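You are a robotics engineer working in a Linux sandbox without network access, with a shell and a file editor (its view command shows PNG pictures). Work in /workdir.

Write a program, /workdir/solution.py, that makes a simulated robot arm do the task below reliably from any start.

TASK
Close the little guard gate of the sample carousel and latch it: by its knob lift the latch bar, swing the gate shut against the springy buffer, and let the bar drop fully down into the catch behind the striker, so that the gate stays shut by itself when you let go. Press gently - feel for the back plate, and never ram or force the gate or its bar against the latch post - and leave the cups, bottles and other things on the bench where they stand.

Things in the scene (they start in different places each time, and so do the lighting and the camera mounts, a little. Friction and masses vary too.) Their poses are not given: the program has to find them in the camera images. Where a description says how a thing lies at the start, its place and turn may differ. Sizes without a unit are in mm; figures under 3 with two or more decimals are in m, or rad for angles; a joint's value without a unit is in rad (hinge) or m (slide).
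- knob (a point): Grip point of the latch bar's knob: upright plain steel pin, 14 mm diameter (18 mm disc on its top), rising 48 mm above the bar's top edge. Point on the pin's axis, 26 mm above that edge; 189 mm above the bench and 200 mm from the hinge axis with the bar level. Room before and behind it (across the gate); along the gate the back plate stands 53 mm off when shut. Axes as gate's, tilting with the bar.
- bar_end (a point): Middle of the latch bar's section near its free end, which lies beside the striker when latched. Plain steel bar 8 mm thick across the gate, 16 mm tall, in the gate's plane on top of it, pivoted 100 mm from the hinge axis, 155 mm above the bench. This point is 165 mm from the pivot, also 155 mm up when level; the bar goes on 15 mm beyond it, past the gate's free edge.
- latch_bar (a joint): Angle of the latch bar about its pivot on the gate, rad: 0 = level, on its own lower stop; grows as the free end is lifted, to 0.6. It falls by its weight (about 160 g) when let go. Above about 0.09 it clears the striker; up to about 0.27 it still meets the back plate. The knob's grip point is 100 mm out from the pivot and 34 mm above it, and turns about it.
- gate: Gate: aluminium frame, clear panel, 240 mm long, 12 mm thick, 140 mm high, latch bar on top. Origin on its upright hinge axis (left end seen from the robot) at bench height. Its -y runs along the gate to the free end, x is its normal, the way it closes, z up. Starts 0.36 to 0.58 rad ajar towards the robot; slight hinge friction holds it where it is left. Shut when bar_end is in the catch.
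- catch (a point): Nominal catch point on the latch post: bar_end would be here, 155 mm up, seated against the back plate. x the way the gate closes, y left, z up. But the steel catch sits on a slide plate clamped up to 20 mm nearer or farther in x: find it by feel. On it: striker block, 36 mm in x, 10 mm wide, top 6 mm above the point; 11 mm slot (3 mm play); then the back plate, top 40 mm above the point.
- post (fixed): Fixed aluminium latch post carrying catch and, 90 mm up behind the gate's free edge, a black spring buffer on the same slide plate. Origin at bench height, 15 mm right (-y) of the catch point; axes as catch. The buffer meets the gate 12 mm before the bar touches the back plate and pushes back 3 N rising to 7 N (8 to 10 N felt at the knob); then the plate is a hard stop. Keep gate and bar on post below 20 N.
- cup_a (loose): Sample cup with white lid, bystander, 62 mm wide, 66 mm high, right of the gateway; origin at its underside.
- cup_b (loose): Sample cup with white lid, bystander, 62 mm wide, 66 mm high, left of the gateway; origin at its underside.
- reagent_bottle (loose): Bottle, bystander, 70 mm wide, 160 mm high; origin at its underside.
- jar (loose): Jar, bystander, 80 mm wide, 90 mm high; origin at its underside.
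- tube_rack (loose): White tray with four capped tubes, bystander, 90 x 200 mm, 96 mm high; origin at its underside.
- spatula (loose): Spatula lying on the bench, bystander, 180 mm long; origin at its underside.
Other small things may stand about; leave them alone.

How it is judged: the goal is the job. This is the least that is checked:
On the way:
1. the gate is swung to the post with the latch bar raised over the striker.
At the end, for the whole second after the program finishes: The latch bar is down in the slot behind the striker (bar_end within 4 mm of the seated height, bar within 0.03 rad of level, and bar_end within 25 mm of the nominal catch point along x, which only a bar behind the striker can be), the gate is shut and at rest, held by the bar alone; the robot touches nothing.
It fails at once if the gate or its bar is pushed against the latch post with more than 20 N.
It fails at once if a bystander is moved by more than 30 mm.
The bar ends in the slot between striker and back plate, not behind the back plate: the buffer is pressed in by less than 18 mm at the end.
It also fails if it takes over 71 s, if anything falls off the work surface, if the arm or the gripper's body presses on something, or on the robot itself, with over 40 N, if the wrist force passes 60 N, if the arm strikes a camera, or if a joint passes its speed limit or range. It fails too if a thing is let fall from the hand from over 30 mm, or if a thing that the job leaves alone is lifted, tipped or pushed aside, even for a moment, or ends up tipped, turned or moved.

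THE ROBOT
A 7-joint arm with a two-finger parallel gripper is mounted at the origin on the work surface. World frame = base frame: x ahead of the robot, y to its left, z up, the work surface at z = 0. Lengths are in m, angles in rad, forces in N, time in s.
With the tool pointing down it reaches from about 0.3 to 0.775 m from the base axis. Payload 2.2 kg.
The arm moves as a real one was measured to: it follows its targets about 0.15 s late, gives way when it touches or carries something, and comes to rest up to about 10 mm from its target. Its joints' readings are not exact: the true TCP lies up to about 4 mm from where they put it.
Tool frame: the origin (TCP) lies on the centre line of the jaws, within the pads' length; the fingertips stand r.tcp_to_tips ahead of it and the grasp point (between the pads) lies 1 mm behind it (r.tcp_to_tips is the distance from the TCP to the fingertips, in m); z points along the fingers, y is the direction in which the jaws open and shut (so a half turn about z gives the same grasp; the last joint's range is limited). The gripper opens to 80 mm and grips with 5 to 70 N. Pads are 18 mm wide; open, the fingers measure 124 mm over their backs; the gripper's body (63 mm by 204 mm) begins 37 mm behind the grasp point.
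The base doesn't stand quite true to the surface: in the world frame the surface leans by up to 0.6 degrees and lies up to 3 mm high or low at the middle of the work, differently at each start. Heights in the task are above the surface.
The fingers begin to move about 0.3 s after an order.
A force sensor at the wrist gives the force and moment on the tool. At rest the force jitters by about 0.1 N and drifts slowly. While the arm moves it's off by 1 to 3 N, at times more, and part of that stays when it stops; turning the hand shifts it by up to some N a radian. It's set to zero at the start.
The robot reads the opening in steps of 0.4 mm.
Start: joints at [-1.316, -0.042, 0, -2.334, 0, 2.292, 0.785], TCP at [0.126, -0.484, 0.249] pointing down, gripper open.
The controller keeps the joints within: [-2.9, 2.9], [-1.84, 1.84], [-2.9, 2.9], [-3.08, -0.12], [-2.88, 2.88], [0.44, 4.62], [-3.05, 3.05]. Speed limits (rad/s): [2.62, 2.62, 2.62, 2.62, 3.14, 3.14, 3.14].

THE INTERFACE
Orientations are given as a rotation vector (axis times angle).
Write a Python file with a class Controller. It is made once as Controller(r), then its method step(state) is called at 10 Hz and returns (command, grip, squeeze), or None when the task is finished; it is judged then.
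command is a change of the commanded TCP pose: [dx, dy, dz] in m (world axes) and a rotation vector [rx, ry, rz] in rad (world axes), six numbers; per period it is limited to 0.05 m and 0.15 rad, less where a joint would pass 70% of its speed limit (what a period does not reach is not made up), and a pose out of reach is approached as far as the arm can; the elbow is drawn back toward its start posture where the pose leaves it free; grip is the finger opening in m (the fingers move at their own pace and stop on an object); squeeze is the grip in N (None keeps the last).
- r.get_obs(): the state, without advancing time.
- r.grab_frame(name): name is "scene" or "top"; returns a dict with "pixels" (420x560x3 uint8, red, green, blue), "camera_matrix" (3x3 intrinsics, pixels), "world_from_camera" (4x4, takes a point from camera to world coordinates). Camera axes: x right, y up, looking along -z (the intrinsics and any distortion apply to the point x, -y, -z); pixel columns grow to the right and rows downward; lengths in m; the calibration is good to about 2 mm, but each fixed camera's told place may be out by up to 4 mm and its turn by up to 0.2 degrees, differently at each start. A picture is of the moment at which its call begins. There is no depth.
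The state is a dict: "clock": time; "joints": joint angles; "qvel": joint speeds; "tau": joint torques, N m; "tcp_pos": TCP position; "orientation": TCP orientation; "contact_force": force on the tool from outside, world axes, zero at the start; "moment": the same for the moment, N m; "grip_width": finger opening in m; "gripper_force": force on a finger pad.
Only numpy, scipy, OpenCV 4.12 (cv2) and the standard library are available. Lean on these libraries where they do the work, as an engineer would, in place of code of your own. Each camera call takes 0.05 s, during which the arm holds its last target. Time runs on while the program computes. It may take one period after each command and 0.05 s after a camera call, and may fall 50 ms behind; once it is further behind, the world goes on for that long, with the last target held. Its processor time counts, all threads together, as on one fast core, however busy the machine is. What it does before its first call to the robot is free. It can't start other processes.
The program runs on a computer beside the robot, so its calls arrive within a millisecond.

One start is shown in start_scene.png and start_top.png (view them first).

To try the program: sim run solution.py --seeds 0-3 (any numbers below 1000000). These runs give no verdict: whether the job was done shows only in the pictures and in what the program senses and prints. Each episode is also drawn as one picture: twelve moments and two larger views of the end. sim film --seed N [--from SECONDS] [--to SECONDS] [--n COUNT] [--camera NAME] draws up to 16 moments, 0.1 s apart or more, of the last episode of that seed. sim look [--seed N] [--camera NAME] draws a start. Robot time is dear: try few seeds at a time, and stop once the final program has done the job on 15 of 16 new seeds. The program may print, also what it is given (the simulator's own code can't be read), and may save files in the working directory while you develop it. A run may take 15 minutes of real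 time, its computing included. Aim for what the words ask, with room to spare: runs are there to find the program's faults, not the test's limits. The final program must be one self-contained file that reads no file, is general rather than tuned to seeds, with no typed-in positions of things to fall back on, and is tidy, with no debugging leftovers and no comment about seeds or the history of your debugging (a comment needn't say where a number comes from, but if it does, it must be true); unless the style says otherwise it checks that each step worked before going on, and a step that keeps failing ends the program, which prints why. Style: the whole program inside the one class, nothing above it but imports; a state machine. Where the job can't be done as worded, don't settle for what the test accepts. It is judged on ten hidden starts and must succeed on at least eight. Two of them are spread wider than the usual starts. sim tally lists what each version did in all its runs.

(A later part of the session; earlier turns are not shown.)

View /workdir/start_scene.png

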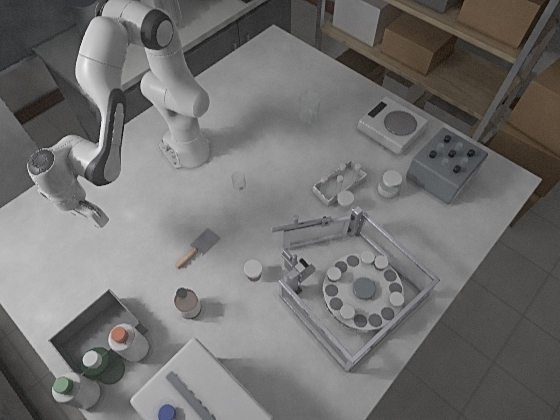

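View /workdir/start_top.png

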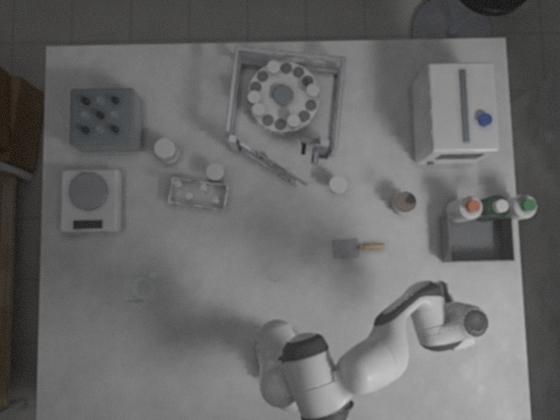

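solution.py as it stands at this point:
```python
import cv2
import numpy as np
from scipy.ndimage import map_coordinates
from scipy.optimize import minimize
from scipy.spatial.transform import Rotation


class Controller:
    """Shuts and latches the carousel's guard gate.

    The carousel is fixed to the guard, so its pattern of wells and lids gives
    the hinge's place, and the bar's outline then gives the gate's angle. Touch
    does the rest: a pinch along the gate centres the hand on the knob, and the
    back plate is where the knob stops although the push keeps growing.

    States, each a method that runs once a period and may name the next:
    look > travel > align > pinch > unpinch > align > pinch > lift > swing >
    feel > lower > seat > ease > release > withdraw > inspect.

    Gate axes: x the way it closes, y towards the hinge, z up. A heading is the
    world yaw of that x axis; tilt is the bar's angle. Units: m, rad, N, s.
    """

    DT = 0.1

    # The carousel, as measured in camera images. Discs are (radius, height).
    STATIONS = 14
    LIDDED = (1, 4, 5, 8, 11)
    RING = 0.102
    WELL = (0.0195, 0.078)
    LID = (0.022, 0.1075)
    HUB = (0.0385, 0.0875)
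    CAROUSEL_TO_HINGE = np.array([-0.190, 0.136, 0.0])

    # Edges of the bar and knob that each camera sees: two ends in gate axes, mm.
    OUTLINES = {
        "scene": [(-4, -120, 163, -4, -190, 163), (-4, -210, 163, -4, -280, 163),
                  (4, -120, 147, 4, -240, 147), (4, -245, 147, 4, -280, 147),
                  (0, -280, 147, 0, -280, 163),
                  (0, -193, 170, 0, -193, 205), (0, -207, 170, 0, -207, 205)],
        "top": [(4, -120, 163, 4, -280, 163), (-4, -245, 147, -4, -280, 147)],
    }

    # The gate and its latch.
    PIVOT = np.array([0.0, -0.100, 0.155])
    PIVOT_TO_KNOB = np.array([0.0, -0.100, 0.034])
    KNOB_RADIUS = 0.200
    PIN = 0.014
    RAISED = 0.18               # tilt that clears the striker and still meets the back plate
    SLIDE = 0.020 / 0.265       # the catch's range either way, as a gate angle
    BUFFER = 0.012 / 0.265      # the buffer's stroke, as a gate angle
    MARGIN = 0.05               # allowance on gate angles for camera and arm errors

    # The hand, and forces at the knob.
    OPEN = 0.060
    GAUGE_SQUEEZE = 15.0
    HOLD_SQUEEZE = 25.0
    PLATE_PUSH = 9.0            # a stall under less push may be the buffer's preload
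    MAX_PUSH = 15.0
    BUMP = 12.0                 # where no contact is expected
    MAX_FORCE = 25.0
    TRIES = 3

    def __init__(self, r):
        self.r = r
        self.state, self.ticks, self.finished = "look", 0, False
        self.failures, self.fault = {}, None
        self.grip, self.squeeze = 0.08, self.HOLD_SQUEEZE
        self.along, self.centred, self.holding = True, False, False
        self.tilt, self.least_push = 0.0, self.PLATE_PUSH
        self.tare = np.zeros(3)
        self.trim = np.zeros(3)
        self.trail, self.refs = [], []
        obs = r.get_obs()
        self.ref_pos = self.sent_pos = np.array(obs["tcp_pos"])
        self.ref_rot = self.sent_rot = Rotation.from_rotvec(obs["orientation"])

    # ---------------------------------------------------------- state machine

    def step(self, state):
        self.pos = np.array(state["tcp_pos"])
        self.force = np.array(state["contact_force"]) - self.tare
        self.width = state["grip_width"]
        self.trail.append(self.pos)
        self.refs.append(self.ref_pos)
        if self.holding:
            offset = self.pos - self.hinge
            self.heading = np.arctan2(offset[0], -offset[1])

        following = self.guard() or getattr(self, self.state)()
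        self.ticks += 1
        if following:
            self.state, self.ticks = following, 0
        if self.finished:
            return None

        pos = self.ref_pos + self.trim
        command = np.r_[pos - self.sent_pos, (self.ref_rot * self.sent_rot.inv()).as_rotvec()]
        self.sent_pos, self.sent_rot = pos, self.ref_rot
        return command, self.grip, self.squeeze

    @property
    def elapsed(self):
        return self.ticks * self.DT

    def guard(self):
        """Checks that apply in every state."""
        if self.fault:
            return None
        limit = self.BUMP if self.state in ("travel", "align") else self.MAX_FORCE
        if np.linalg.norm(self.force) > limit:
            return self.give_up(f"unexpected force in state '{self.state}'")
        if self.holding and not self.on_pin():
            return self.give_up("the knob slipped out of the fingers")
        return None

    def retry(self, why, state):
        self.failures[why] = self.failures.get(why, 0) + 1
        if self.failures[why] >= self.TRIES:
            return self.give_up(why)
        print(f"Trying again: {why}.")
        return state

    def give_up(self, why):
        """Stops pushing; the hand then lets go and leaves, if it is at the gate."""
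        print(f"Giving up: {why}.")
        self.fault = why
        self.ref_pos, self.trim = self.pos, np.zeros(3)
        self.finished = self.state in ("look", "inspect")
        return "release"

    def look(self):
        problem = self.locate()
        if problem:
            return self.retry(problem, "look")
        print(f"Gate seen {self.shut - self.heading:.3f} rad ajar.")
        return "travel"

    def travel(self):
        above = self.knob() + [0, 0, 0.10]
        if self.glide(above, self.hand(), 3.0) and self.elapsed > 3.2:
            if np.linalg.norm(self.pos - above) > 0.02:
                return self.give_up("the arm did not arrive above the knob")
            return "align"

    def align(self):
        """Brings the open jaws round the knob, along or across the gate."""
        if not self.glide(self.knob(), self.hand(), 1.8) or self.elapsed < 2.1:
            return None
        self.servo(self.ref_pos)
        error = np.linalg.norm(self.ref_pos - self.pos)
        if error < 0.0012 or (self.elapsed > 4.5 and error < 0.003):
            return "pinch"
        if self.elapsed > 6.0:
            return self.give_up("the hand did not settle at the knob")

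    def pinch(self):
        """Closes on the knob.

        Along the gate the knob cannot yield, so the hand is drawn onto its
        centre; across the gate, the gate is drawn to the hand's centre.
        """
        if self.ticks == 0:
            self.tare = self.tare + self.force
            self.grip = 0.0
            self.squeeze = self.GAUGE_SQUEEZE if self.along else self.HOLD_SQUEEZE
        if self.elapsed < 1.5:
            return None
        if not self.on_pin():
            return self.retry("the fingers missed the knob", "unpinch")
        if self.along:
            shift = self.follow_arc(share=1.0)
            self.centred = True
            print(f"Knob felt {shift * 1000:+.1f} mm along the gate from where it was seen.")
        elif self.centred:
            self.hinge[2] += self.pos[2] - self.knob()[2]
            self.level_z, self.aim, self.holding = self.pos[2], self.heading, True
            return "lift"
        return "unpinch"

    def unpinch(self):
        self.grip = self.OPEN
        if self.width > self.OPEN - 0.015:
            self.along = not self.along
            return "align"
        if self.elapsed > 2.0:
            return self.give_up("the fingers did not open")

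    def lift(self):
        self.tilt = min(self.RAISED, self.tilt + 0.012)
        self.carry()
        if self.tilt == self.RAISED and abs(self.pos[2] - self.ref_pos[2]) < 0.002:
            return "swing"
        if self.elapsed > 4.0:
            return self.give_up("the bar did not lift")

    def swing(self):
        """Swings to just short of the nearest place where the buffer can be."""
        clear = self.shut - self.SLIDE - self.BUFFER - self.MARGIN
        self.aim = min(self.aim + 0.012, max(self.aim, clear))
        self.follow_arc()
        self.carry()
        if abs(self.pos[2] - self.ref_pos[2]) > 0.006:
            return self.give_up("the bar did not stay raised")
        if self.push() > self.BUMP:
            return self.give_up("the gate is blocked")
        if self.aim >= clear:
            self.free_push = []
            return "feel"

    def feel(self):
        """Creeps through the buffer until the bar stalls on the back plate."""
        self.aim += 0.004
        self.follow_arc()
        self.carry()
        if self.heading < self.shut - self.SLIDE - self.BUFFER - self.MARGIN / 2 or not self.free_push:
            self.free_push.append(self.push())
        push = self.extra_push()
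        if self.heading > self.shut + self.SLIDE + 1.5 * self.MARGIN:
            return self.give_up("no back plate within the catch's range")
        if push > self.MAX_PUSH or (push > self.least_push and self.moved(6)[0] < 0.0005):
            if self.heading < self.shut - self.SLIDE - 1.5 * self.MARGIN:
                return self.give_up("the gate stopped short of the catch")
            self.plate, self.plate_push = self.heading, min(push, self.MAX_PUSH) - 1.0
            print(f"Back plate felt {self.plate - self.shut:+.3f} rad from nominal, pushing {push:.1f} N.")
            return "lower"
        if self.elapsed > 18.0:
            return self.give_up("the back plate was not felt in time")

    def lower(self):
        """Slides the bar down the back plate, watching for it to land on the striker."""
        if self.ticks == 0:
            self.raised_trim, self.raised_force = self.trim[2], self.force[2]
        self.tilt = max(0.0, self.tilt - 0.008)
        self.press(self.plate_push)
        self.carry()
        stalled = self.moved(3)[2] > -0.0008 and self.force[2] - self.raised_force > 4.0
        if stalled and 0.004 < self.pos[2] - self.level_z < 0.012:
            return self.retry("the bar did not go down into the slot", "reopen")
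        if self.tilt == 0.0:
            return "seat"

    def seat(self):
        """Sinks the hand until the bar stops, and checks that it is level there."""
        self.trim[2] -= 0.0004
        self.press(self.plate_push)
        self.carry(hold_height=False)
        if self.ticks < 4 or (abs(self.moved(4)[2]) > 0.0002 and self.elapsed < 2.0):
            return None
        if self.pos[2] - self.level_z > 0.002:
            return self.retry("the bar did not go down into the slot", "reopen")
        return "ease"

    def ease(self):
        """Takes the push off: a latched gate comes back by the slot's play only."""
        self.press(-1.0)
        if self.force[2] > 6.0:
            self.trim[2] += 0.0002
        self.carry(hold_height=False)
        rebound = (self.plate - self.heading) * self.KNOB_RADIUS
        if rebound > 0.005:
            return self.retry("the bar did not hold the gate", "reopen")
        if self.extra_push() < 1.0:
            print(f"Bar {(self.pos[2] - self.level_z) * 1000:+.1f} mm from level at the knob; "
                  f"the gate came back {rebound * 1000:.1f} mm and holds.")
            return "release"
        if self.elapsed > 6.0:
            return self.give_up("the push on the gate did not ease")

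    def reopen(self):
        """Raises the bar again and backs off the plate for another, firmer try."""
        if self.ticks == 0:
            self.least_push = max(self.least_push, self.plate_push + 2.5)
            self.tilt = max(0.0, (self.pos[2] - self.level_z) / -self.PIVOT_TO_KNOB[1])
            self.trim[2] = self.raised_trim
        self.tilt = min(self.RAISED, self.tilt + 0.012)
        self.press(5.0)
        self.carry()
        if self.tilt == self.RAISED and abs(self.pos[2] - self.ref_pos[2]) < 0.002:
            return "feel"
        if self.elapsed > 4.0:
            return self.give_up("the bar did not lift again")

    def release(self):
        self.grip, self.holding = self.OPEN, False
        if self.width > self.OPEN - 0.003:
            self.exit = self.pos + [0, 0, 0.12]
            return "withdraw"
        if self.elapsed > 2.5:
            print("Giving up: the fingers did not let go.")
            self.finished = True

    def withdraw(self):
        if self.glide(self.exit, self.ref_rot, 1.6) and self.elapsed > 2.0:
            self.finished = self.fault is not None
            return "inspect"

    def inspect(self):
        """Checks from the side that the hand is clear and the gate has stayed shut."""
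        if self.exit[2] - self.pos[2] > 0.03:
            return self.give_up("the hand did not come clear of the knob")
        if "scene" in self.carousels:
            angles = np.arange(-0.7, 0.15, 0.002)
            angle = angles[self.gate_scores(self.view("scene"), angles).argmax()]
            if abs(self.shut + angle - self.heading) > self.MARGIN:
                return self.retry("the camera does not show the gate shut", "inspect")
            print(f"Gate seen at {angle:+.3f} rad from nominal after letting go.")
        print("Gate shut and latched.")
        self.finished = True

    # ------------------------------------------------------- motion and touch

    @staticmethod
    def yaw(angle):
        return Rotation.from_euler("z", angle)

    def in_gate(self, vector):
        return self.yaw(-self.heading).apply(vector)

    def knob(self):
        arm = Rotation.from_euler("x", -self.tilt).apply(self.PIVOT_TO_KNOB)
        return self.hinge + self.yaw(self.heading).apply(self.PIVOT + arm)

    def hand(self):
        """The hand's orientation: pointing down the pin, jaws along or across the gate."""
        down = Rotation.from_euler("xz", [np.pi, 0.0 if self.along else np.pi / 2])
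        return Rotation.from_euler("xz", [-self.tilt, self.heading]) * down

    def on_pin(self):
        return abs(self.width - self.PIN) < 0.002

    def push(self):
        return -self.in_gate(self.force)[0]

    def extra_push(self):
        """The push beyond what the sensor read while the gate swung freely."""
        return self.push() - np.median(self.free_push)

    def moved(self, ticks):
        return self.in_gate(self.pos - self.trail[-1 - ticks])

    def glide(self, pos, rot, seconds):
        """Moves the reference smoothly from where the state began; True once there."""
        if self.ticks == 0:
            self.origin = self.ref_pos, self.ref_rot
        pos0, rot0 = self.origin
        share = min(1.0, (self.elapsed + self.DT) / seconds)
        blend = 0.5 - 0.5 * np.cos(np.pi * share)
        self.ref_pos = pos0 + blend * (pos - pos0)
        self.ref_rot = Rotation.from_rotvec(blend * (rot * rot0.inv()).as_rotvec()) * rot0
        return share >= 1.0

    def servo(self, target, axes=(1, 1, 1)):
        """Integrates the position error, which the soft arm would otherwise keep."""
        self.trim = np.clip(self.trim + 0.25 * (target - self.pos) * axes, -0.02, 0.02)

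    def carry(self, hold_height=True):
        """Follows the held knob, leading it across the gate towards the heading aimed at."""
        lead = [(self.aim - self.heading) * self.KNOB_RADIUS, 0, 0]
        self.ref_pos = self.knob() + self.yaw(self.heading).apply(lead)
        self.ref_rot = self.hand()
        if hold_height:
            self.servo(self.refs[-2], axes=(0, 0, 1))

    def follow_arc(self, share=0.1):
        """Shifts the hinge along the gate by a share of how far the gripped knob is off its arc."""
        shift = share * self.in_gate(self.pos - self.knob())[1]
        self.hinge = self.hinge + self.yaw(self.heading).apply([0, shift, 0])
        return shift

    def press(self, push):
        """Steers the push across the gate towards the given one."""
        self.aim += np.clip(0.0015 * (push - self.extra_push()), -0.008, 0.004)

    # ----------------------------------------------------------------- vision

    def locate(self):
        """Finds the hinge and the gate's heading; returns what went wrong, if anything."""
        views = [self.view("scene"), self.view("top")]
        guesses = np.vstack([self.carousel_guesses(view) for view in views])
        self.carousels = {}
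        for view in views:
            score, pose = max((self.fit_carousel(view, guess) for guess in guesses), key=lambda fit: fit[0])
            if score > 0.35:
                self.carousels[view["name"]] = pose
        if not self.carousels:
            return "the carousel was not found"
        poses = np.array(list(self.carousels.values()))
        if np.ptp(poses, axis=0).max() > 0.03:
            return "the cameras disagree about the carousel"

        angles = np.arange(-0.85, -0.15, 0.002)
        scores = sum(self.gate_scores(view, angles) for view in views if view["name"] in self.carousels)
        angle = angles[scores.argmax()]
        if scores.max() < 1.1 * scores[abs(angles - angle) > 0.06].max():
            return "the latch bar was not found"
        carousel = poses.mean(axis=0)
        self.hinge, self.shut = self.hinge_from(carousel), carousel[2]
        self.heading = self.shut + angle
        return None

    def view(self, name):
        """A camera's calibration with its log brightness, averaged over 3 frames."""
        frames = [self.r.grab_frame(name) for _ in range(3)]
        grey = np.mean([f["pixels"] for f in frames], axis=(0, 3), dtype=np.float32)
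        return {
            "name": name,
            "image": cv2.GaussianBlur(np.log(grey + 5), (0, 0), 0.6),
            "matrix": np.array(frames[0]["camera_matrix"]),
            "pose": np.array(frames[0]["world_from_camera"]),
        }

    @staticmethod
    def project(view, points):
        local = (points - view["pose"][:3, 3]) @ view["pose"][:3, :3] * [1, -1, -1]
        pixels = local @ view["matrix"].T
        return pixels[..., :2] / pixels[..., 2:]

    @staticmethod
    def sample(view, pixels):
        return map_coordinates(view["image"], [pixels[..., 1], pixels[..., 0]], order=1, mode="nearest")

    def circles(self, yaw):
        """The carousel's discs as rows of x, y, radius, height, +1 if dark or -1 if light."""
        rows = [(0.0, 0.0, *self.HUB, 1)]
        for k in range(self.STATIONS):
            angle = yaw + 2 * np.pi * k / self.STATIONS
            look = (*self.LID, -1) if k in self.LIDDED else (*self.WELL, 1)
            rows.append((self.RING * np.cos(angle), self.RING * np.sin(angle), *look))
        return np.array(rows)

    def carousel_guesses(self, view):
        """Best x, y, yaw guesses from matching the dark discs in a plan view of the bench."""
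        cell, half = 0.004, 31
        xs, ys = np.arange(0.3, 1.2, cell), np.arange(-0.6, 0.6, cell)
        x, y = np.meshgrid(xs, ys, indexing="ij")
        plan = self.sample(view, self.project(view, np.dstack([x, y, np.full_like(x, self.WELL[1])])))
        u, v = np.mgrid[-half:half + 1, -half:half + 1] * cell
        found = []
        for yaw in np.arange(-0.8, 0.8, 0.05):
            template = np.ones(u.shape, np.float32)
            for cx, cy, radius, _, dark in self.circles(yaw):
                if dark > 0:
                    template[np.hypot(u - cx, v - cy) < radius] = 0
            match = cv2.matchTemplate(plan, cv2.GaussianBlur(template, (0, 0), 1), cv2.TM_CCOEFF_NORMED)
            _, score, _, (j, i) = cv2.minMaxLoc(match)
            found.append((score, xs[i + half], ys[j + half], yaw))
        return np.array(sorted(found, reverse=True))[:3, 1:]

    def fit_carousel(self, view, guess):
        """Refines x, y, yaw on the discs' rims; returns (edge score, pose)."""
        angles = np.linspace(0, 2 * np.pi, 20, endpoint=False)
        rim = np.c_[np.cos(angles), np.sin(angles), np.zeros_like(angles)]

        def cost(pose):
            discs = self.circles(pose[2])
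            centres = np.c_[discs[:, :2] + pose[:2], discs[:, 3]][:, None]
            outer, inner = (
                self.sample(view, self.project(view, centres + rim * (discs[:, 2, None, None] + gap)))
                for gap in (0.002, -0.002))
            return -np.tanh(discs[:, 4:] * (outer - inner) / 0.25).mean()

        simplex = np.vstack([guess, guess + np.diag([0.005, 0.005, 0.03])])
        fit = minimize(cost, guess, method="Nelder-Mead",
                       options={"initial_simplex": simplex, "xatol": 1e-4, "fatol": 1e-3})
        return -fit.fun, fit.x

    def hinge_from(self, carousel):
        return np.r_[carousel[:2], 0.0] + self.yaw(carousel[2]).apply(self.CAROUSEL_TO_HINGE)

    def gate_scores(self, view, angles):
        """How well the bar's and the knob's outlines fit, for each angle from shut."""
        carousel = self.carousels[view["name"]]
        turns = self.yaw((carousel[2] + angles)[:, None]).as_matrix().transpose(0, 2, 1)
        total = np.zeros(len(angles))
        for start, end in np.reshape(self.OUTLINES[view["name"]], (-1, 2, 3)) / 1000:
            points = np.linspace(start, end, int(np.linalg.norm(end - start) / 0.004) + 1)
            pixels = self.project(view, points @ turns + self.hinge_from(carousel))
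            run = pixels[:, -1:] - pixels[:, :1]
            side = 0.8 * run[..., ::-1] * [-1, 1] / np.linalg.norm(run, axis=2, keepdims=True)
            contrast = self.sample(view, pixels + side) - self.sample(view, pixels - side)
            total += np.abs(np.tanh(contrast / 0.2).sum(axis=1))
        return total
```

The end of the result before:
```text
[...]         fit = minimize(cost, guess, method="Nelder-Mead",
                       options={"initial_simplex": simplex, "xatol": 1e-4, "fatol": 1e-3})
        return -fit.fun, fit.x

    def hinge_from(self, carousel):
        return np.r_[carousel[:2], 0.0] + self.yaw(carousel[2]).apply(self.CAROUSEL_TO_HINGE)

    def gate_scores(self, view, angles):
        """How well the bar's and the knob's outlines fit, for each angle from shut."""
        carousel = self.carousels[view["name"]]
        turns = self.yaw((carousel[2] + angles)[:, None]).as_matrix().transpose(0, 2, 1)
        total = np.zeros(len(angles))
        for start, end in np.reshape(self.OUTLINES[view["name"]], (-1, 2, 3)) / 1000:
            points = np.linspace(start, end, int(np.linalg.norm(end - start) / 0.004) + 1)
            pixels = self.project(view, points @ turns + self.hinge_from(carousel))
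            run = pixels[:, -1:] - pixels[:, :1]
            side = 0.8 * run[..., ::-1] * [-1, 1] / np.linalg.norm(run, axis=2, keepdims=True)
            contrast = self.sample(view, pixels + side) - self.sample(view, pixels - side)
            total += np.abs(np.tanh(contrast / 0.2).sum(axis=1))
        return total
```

```bash
cd /workdir; python3 - <<'E'
s=open('solution.py').read()
a=s.index("        self.along, self.centred, self.holding = True");b=s.index("        obs = r.get_obs()")
s=s[:a]+'''        self.along = True               # jaws along the gate, not across it
        self.centred = False            # the knob's place along the gate has been felt
        self.holding = False
        self.tilt, self.least_push = 0.0, self.PLATE_PUSH
        self.tare = np.zeros(3)         # force reading before the last pinch
        self.trim = np.zeros(3)         # added to the reference to cancel the arm's error
        self.trail, self.refs = [], []  # measured and reference positions so far
'''+s[b:]
s=s.replace('''    def lift(self):
''','''    def lift(self):
        """Turns the bar up about its pivot, the hand tilting with it."""
''')
open('solution.py','w').write(s)
E
sim run solution.py --seeds 100-107
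```

```text
seed 100: ran (34.12 s, 0.12 s of it while the program computed)
  peaks (forces smoothed over 0.04 s; joint_speed as a share of its limit): {'wrist_N': 17.24, 'joint_speed': 0.43}
  printed:
    Gate seen 0.514 rad ajar.
    Knob felt +2.3 mm along the gate from where it was seen.
    Back plate felt -0.028 rad from nominal, pushing 13.4 N.
    Bar -0.3 mm from level at the knob; the gate came back 2.6 mm and holds.
    Trying again: the camera does not show the gate shut.
    Gate seen at -0.056 rad from nominal after letting go.
    Gate shut and latched.
seed 101: ran (35.66 s, 0.21 s of it while the program computed)
  peaks (forces smoothed over 0.04 s; joint_speed as a share of its limit): {'wrist_N': 17.3, 'joint_speed': 0.43}
  printed:
    Gate seen 0.582 rad ajar.
    Knob felt -2.1 mm along the gate from where it was seen.
    Back plate felt -0.047 rad from nominal, pushing 12.3 N.
    Bar +1.3 mm from level at the knob; the gate came back 2.2 mm and holds.
    Gate seen at -0.070 rad from nominal after letting go.
    Gate shut and latched.
seed 102: ran (35.73 s, 0.18 s of it while the program computed)
  peaks (forces smoothed over 0.04 s; joint_speed as a share of its limit): {'wrist_N': 16.57, 'joint_speed': 0.43}
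  printed:
    Gate seen 0.590 rad ajar.
    Knob felt -3.7 mm along the gate from where it was seen.
    Back plate felt -0.011 rad from nominal, pushing 12.4 N.
    Bar -0.1 mm from level at the knob; the gate came back 2.6 mm and holds.
    Gate seen at -0.032 rad from nominal after letting go.
    Gate shut and latched.
seed 103: ran (36.33 s, 0.17 s of it while the program computed)
  peaks (forces smoothed over 0.04 s; joint_speed as a share of its limit): {'wrist_N': 17.88, 'joint_speed': 0.43}
  printed:
    Gate seen 0.504 rad ajar.
    Knob felt -1.6 mm along the gate from where it was seen.
    Back plate felt +0.009 rad from nominal, pushing 12.6 N.
    Bar +0.7 mm from level at the knob; the gate came back 2.7 mm and holds.
    Gate seen at -0.020 rad from nominal after letting go.
    Gate shut and latched.
seed 104: ran (37.17 s, 0.12 s of it while the program computed)
  peaks (forces smoothed over 0.04 s; joint_speed as a share of its limit): {'wrist_N': 16.13, 'joint_speed': 0.43}
  printed:
    Gate seen 0.490 rad ajar.
    Knob felt -0.1 mm along the gate from where it was seen.
    Back plate felt +0.069 rad from nominal, pushing 12.2 N.
    Bar -0.2 mm from level at the knob; the gate came back 2.7 mm and holds.
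    Gate seen at +0.050 rad from nominal after letting go.
    Gate shut and latched.
seed 105: ran (35.96 s, 0.21 s of it while the program computed)
  peaks (forces smoothed over 0.04 s; joint_speed as a share of its limit): {'wrist_N': 15.09, 'joint_speed': 0.43}
  printed:
    Gate seen 0.546 rad ajar.
    Knob felt -4.4 mm along the gate from where it was seen.
    Back plate felt -0.001 rad from nominal, pushing 12.3 N.
    Bar -0.2 mm from level at the knob; the gate came back 2.7 mm and holds.
    Gate seen at -0.030 rad from nominal after letting go.
    Gate shut and latched.
seed 106: ran (34.23 s, 0.17 s of it while the program computed)
  peaks (forces smoothed over 0.04 s; joint_speed as a share of its limit): {'wrist_N': 17.66, 'joint_speed': 0.43}
  printed:
    Gate seen 0.438 rad ajar.
    Knob felt -1.0 mm along the gate from where it was seen.
    Back plate felt -0.043 rad from nominal, pushing 12.7 N.
    Bar +0.5 mm from level at the knob; the gate came back 2.3 mm and holds.
    Gate seen at -0.080 rad from nominal after letting go.
    Gate shut and latched.
seed 107: ran (33.22 s, 0.17 s of it while the program computed)
  peaks (forces smoothed over 0.04 s; joint_speed as a share of its limit): {'wrist_N': 14.28, 'joint_speed': 0.43}
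  printed:
    Gate seen 0.406 rad ajar.
    Knob felt +2.2 mm along the gate from where it was seen.
    Back plate felt +0.036 rad from nominal, pushing 11.6 N.
    Bar +0.1 mm from level at the knob; the gate came back 2.5 mm and holds.
    Trying again: the camera does not show the gate shut.
    Trying again: the camera does not show the gate shut.
    Giving up: the camera does not show the gate shut.
seed 100 drawn, picture: /workdir/pics/film_45_100.png
seed 101 drawn, picture: /workdir/pics/film_45_101.png
seed 102 drawn, picture: /workdir/pics/film_45_102.png
seed 103 drawn, picture: /workdir/pics/film_45_103.png
seed 104 drawn, picture: /workdir/pics/film_45_104.png
seed 105 drawn, picture: /workdir/pics/film_45_105.png
seed 106 drawn, picture: /workdir/pics/film_45_106.png
seed 107 drawn, picture: /workdir/pics/film_45_107.png
8 run
```

View /workdir/pics/film_45_107.png

```bash
cd /workdir; python3 -c "
import cv2,numpy as np
o=[cv2.resize(cv2.imread(f'pics/film_45_{i}.png')[835:1035,830:1030],None,fx=2.5,fy=2.5,interpolation=cv2.INTER_CUBIC) for i in range(100,108)]
cv2.imwrite('/tmp/z.png',cv2.convertScaleAbs(np.vstack([np.hstack(o[:4]),np.hstack(o[4:])]),alpha=1.4))"
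```

View /tmp/z.png

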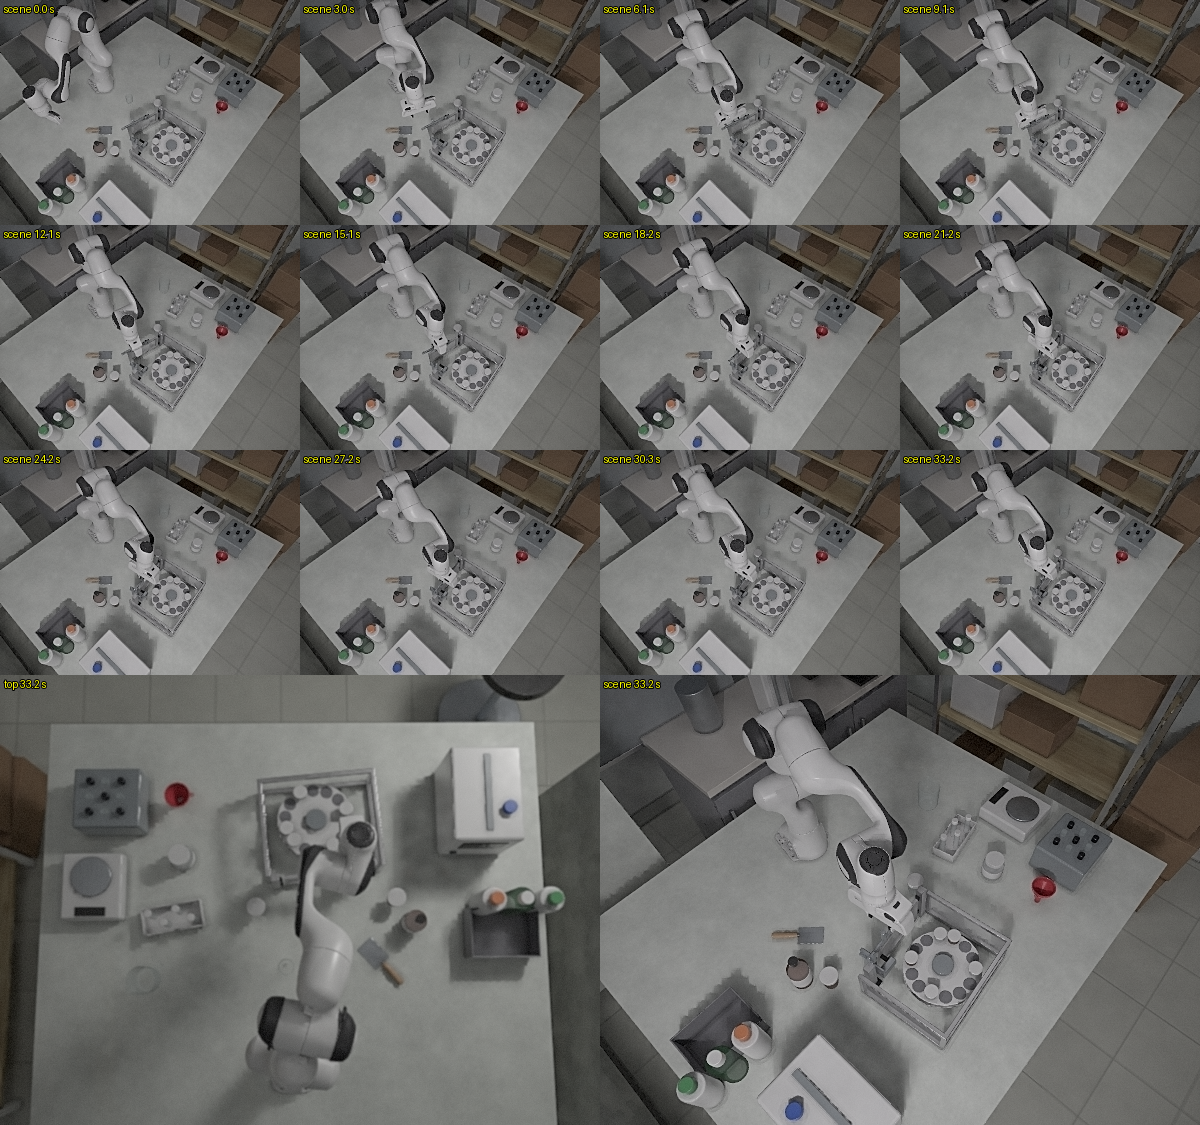

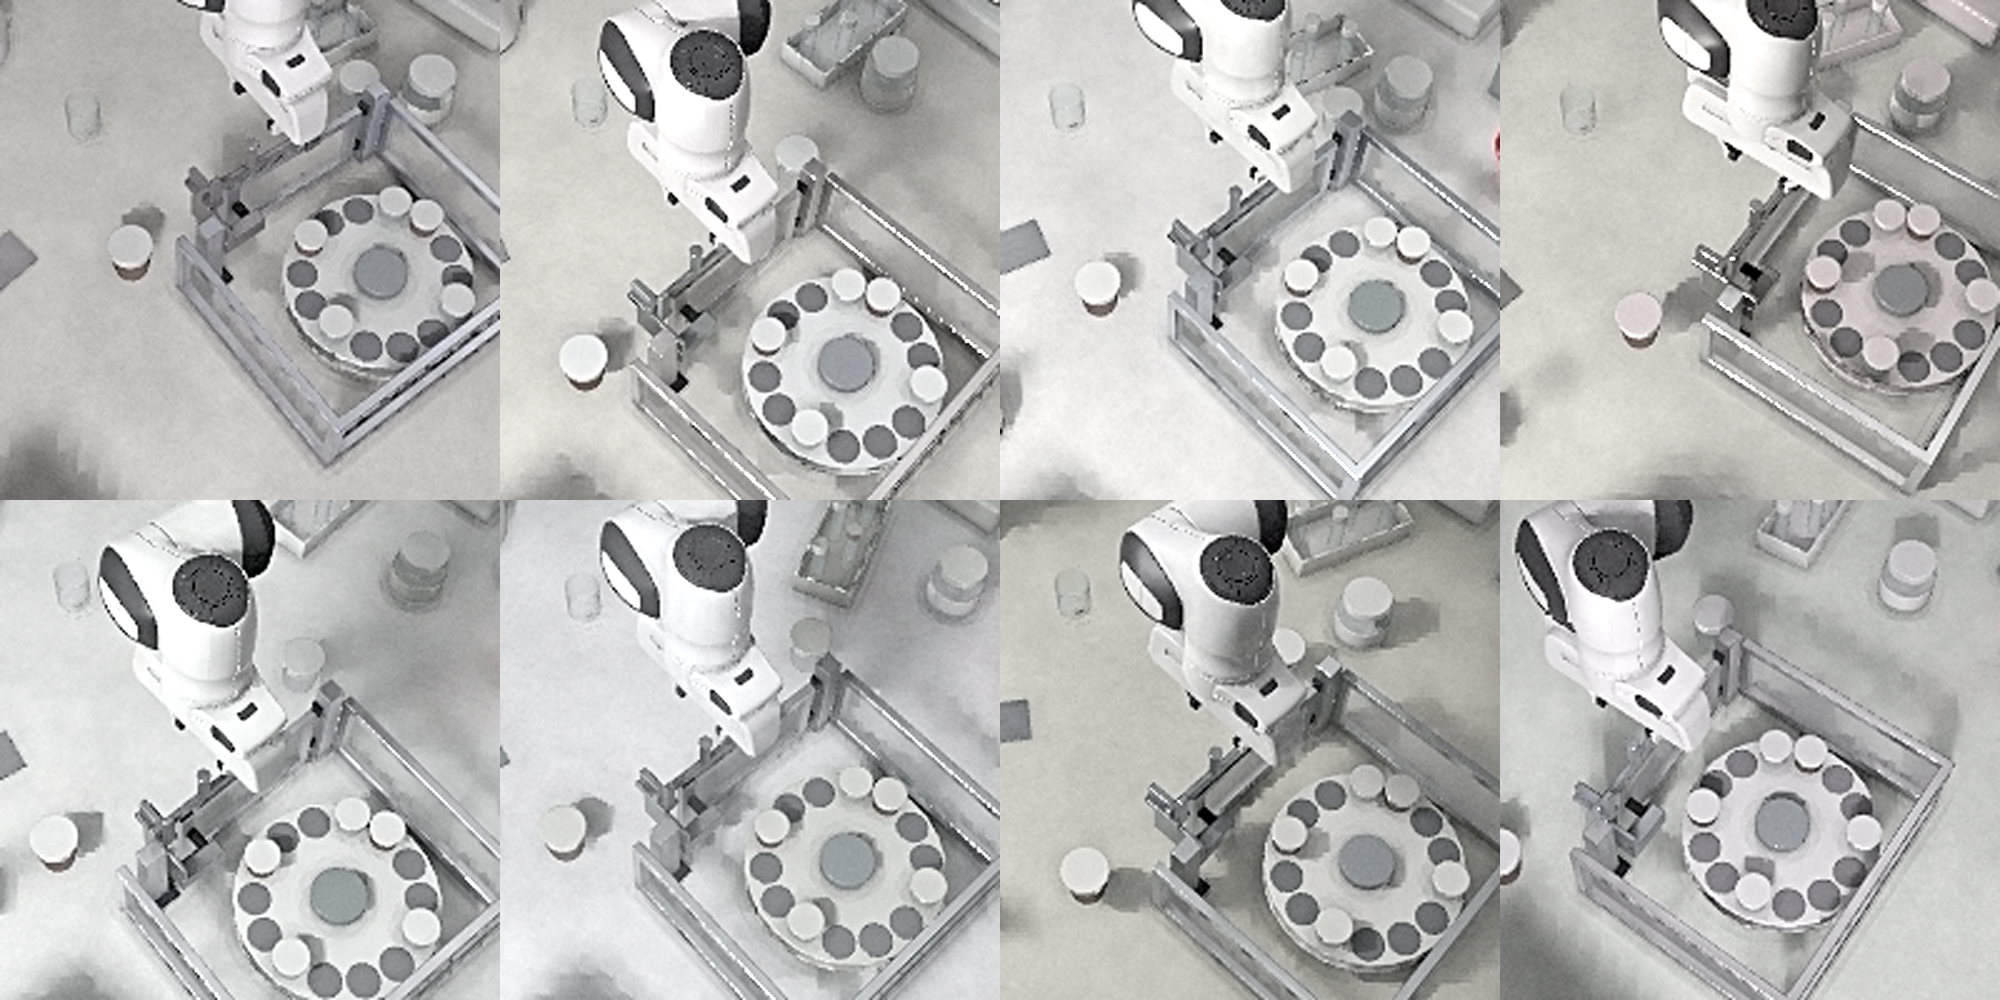

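```bash
cd /workdir; python3 - <<'E'
s=open('solution.py').read()
def rep(a,b):
    global s
    assert s.count(a)==1,a
    s=s.replace(a,b)
a=s.index("    def withdraw(self):");b=s.index("    # ------------------------------------------------------- motion")
s=s[:a]+'''    def withdraw(self):
        if self.glide(self.exit, self.ref_rot, 1.5) and self.elapsed > 1.6:
            if self.exit[2] - self.pos[2] > 0.04:
                print("Giving up: the hand did not come clear of the knob.")
                self.finished = True
            elif self.fault:
                self.finished = True
            return "park"

    def park(self):
        """Goes back above the start, so that the arm neither hides nor shades the gate."""
        pos, rot = self.home
        if self.glide(np.r_[pos[:2], self.exit[2]], rot, 2.6) and self.elapsed > 2.8:
            return "inspect"

    def inspect(self):
        """Checks in the cameras that the gate has stayed where it was let go."""
        angles = np.arange(-0.7, 0.15, 0.002)
        scores = sum(self.gate_scores(self.view(name), angles) for name in self.carousels)
        angle = angles[scores.argmax()]
        if abs(self.shut + angle - self.heading) > self.MARGIN:
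            return self.retry("the cameras do not show the gate shut", "inspect")
        print(f"Gate shut and latched, seen {angle:+.3f} rad from nominal.")
        self.finished = True

'''+s[b:]
rep("withdraw > inspect.","withdraw > park > inspect.")
rep('''obs["orientation"])
''','''obs["orientation"])
        self.home = self.ref_pos, self.ref_rot
''')
rep("self.level_z > 0.002:","self.level_z > 0.003:")
rep('in ("look", "inspect")','in ("look", "park", "inspect")')
rep('in ("travel", "align")','in ("travel", "align", "park")')
open('solution.py','w').write(s)
E
sim run solution.py --seeds 107; sim run solution.py --seeds 200-203
```

```text
seed 107: ran (35.28 s, 0.08 s of it while the program computed)
  peaks (forces smoothed over 0.04 s; joint_speed as a share of its limit): {'wrist_N': 14.25, 'joint_speed': 0.43}
  printed:
    Gate seen 0.406 rad ajar.
    Knob felt +2.2 mm along the gate from where it was seen.
    Back plate felt +0.036 rad from nominal, pushing 11.3 N.
    Bar +0.1 mm from level at the knob; the gate came back 2.5 mm and holds.
    Gate shut and latched, seen +0.016 rad from nominal.
seed 107 drawn, picture: /workdir/pics/film_46_107.png
1 run
seed 200: ran (33.88 s, 0.28 s of it while the program computed)
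  peaks (forces smoothed over 0.04 s; joint_speed as a share of its limit): {'wrist_N': 17.37, 'joint_speed': 0.43}
  printed:
    Gate seen 0.382 rad ajar.
    Knob felt +1.0 mm along the gate from where it was seen.
    Back plate felt -0.014 rad from nominal, pushing 12.6 N.
    Bar +0.6 mm from level at the knob; the gate came back 2.5 mm and holds.
    Gate shut and latched, seen -0.042 rad from nominal.
seed 201: ran (41.17 s, 0.17 s of it while the program computed)
  peaks (forces smoothed over 0.04 s; joint_speed as a share of its limit): {'wrist_N': 14.12, 'joint_speed': 0.43}
  printed:
    Gate seen 0.564 rad ajar.
    Knob felt -3.2 mm along the gate from where it was seen.
    Back plate felt +0.087 rad from nominal, pushing 11.3 N.
    Bar +0.8 mm from level at the knob; the gate came back 2.3 mm and holds.
    Gate shut and latched, seen +0.074 rad from nominal.
seed 202: ran (36.38 s, 0.28 s of it while the program computed)
  peaks (forces smoothed over 0.04 s; joint_speed as a share of its limit): {'wrist_N': 15.19, 'joint_speed': 0.43}
  printed:
    Gate seen 0.400 rad ajar.
    Knob felt -0.1 mm along the gate from where it was seen.
    Back plate felt +0.056 rad from nominal, pushing 12.2 N.
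    Bar +0.1 mm from level at the knob; the gate came back 2.5 mm and holds.
    Gate shut and latched, seen +0.074 rad from nominal.
seed 203: ran (39.64 s, 0.24 s of it while the program computed)
  peaks (forces smoothed over 0.04 s; joint_speed as a share of its limit): {'wrist_N': 15.81, 'joint_speed': 0.43}
  printed:
    Gate seen 0.528 rad ajar.
    Knob felt -3.7 mm along the gate from where it was seen.
    Back plate felt +0.064 rad from nominal, pushing 11.7 N.
    Bar +0.9 mm from level at the knob; the gate came back 2.4 mm and holds.
    Gate shut and latched, seen +0.056 rad from nominal.
seed 200 drawn, picture: /workdir/pics/film_50_200.png
seed 201 drawn, picture: /workdir/pics/film_50_201.png
seed 202 drawn, picture: /workdir/pics/film_50_202.png
seed 203 drawn, picture: /workdir/pics/film_50_203.png
4 run
```

```bash
cd /workdir; sim run solution.py --seeds 204-209; sim run solution.py --seeds 210-215; python3 -c "
import cv2,numpy as np,glob
I=[cv2.imread(glob.glob(f'pics/film_*_{i}.png')[0]) for i in range(200,216)]
for n,o in (('z',[cv2.resize(a[865:1035,830:1000],None,fx=2.7,fy=2.7,interpolation=cv2.INTER_CUBIC) for a in I]),('y',[cv2.resize(a[780:950,215:405],None,fx=2.5,fy=2.5,interpolation=cv2.INTER_CUBIC) for a in I])):
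  cv2.imwrite(f'/tmp/{n}.png',cv2.convertScaleAbs(np.vstack([np.hstack(o[k:k+4]) for k in range(0,16,4)]),alpha=1.35))"; sim tally
```

View /tmp/z.png

```text
seed 204: ran (40.04 s, 0.24 s of it while the program computed)
  peaks (forces smoothed over 0.04 s; joint_speed as a share of its limit): {'wrist_N': 16.11, 'joint_speed': 0.43}
  printed:
    Gate seen 0.588 rad ajar.
    Knob felt -0.8 mm along the gate from where it was seen.
    Back plate felt +0.026 rad from nominal, pushing 12.4 N.
    Bar +0.2 mm from level at the knob; the gate came back 2.6 mm and holds.
    Gate shut and latched, seen -0.006 rad from nominal.
seed 205: ran (39.76 s, 0.16 s of it while the program computed)
  peaks (forces smoothed over 0.04 s; joint_speed as a share of its limit): {'wrist_N': 16.69, 'joint_speed': 0.43}
  printed:
    Gate seen 0.442 rad ajar.
    Knob felt -3.2 mm along the gate from where it was seen.
    Back plate felt +0.088 rad from nominal, pushing 12.0 N.
    Bar +0.4 mm from level at the knob; the gate came back 2.3 mm and holds.
    Gate shut and latched, seen +0.070 rad from nominal.
seed 206: ran (39.86 s, 0.16 s of it while the program computed)
  peaks (forces smoothed over 0.04 s; joint_speed as a share of its limit): {'wrist_N': 15.94, 'joint_speed': 0.42}
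  printed:
    Gate seen 0.494 rad ajar.
    Knob felt -1.1 mm along the gate from where it was seen.
    Back plate felt +0.078 rad from nominal, pushing 11.2 N.
    Bar +1.1 mm from level at the knob; the gate came back 2.2 mm and holds.
    Gate shut and latched, seen +0.068 rad from nominal.
seed 207: ran (39.08 s, 0.17 s of it while the program computed)
  peaks (forces smoothed over 0.04 s; joint_speed as a share of its limit): {'wrist_N': 13.77, 'joint_speed': 0.43}
  printed:
    Gate seen 0.522 rad ajar.
    Knob felt -0.3 mm along the gate from where it was seen.
    Back plate felt +0.124 rad from nominal, pushing 11.4 N.
    Bar -0.3 mm from level at the knob; the gate came back 2.6 mm and holds.
    Gate shut and latched, seen +0.088 rad from nominal.
seed 208: ran (36.88 s, 0.08 s of it while the program computed)
  peaks (forces smoothed over 0.04 s; joint_speed as a share of its limit): {'wrist_N': 17.66, 'joint_speed': 0.43}
  printed:
    Gate seen 0.430 rad ajar.
    Knob felt -2.4 mm along the gate from where it was seen.
    Back plate felt -0.029 rad from nominal, pushing 13.7 N.
    Bar -0.1 mm from level at the knob; the gate came back 2.6 mm and holds.
    Gate shut and latched, seen -0.042 rad from nominal.
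seed 209: ran (34.31 s, 0.21 s of it while the program computed)
  peaks (forces smoothed over 0.04 s; joint_speed as a share of its limit): {'wrist_N': 17.65, 'joint_speed': 0.43}
  printed:
    Gate seen 0.390 rad ajar.
    Knob felt +1.1 mm along the gate from where it was seen.
    Back plate felt -0.019 rad from nominal, pushing 13.6 N.
    Bar -0.4 mm from level at the knob; the gate came back 2.7 mm and holds.
    Gate shut and latched, seen -0.030 rad from nominal.
seed 204 drawn, picture: /workdir/pics/film_56_204.png
seed 205 drawn, picture: /workdir/pics/film_56_205.png
seed 206 drawn, picture: /workdir/pics/film_56_206.png
seed 207 drawn, picture: /workdir/pics/film_56_207.png
seed 208 drawn, picture: /workdir/pics/film_56_208.png
seed 209 drawn, picture: /workdir/pics/film_56_209.png
6 run
seed 210: ran (39.18 s, 0.17 s of it while the program computed)
  peaks (forces smoothed over 0.04 s; joint_speed as a share of its limit): {'wrist_N': 16.38, 'joint_speed': 0.43}
  printed:
    Gate seen 0.548 rad ajar.
    Knob felt +3.2 mm along the gate from where it was seen.
    Back plate felt +0.018 rad from nominal, pushing 12.1 N.
    Bar +0.4 mm from level at the knob; the gate came back 2.8 mm and holds.
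    Gate shut and latched, seen +0.010 rad from nominal.
seed 211: ran (36.25 s, 0.25 s of it while the program computed)
  peaks (forces smoothed over 0.04 s; joint_speed as a share of its limit): {'wrist_N': 14.36, 'joint_speed': 0.42}
  printed:
    Gate seen 0.382 rad ajar.
    Knob felt +3.2 mm along the gate from where it was seen.
    Back plate felt +0.054 rad from nominal, pushing 11.3 N.
    Bar +0.2 mm from level at the knob; the gate came back 3.0 mm and holds.
    Gate shut and latched, seen -0.004 rad from nominal.
seed 212: ran (36.14 s, 0.34 s of it while the program computed)
  peaks (forces smoothed over 0.04 s; joint_speed as a share of its limit): {'wrist_N': 15.0, 'joint_speed': 0.43}
  printed:
    Gate seen 0.422 rad ajar.
    Knob felt -2.5 mm along the gate from where it was seen.
    Back plate felt +0.028 rad from nominal, pushing 11.9 N.
    Bar +1.0 mm from level at the knob; the gate came back 2.6 mm and holds.
    Gate shut and latched, seen +0.006 rad from nominal.
seed 213: ran (36.98 s, 0.18 s of it while the program computed)
  peaks (forces smoothed over 0.04 s; joint_speed as a share of its limit): {'wrist_N': 18.67, 'joint_speed': 0.42}
  printed:
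    Gate seen 0.420 rad ajar.
    Knob felt -2.1 mm along the gate from where it was seen.
    Back plate felt -0.054 rad from nominal, pushing 13.7 N.
    Bar +0.4 mm from level at the knob; the gate came back 2.3 mm and holds.
    Gate shut and latched, seen -0.084 rad from nominal.
seed 214: ran (36.43 s, 0.13 s of it while the program computed)
  peaks (forces smoothed over 0.04 s; joint_speed as a share of its limit): {'wrist_N': 14.31, 'joint_speed': 0.43}
  printed:
    Gate seen 0.456 rad ajar.
    Knob felt -1.8 mm along the gate from where it was seen.
    Back plate felt +0.044 rad from nominal, pushing 11.1 N.
    Bar +1.0 mm from level at the knob; the gate came back 2.7 mm and holds.
    Gate shut and latched, seen +0.026 rad from nominal.
seed 215: ran (39.26 s, 0.26 s of it while the program computed)
  peaks (forces smoothed over 0.04 s; joint_speed as a share of its limit): {'wrist_N': 14.87, 'joint_speed': 0.43}
  printed:
    Gate seen 0.556 rad ajar.
    Knob felt -4.4 mm along the gate from where it was seen.
    Back plate felt -0.001 rad from nominal, pushing 12.1 N.
    Bar -0.4 mm from level at the knob; the gate came back 2.9 mm and holds.
    Gate shut and latched, seen -0.042 rad from nominal.
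seed 210 drawn, picture: /workdir/pics/film_62_210.png
seed 211 drawn, picture: /workdir/pics/film_62_211.png
seed 212 drawn, picture: /workdir/pics/film_62_212.png
seed 213 drawn, picture: /workdir/pics/film_62_213.png
seed 214 drawn, picture: /workdir/pics/film_62_214.png
seed 215 drawn, picture: /workdir/pics/film_62_215.png
6 run
version 1, dev/grab.py: 1 runs, on seeds 0; peak wrist force 0 N, highest fall 0 mm, largest shift of a thing to be left alone 0 mm
version 2, dev/grab.py: 23 runs, on seeds 1-23; peak wrist force 0 N, highest fall 0 mm, largest shift of a thing to be left alone 0 mm
version 3, dev/logged.py: 1 runs, on seeds 0; peak wrist force 23 N, highest fall 0 mm, largest shift of a thing to be left alone 0 mm
version 4, dev/logged.py: 1 runs, on seeds 1; peak wrist force 0 N, highest fall 0 mm, largest shift of a thing to be left alone 0 mm
version 5, dev/logged.py: 1 runs, on seeds 1; peak wrist force 18 N, highest fall 0 mm, largest shift of a thing to be left alone 0 mm
version 6, dev/logged.py: 4 runs, on seeds 2-5; peak wrist force 17 N, highest fall 0 mm, largest shift of a thing to be left alone 0 mm
version 7, dev/fault.py: 1 runs, on seeds 6; peak wrist force 21 N, highest fall 0 mm, largest shift of a thing to be left alone 0 mm
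version 8, dev/fault.py: 1 runs, on seeds 7; peak wrist force 16 N, highest fall 0 mm, largest shift of a thing to be left alone 0 mm
version 9, dev/logged.py: 4 runs, on seeds 8-11; peak wrist force 18 N, highest fall 0 mm, largest shift of a thing to be left alone 0 mm
version 10, solution.py: 8 runs, on seeds 100-107; peak wrist force 18 N, highest fall 0 mm, largest shift of a thing to be left alone 0 mm
version 11, solution.py as it stands: 17 runs, on seeds 107,200-215; peak wrist force 19 N, highest fall 0 mm, largest shift of a thing to be left alone 0 mm
```

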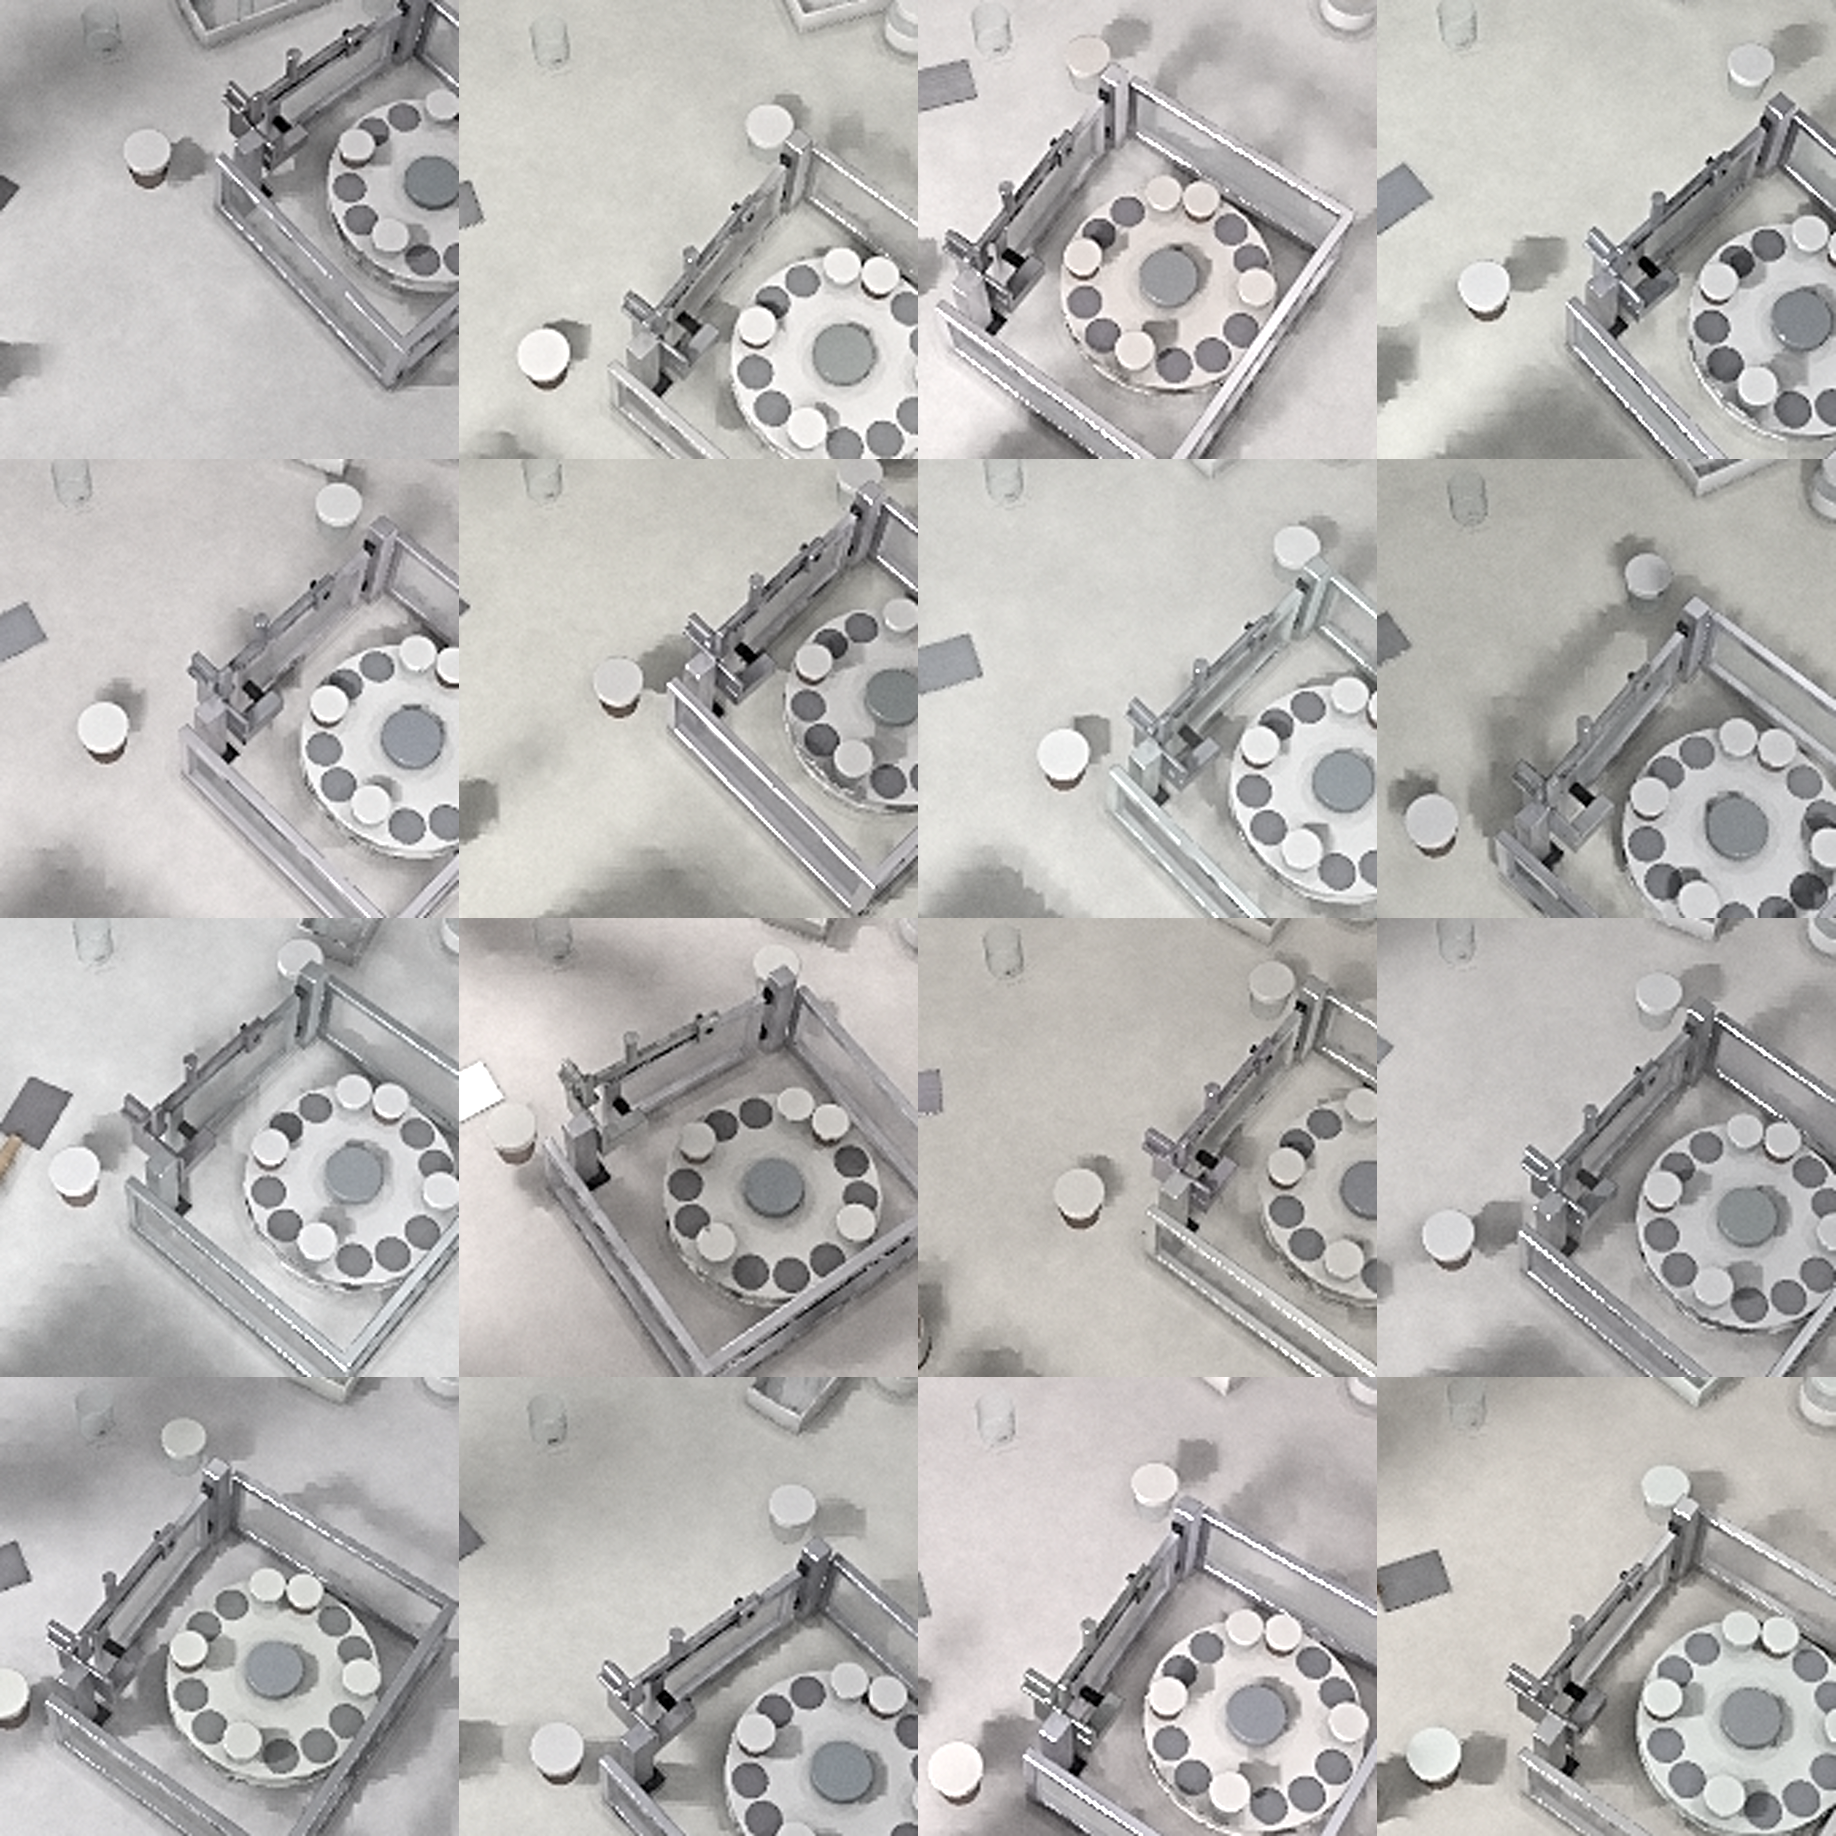

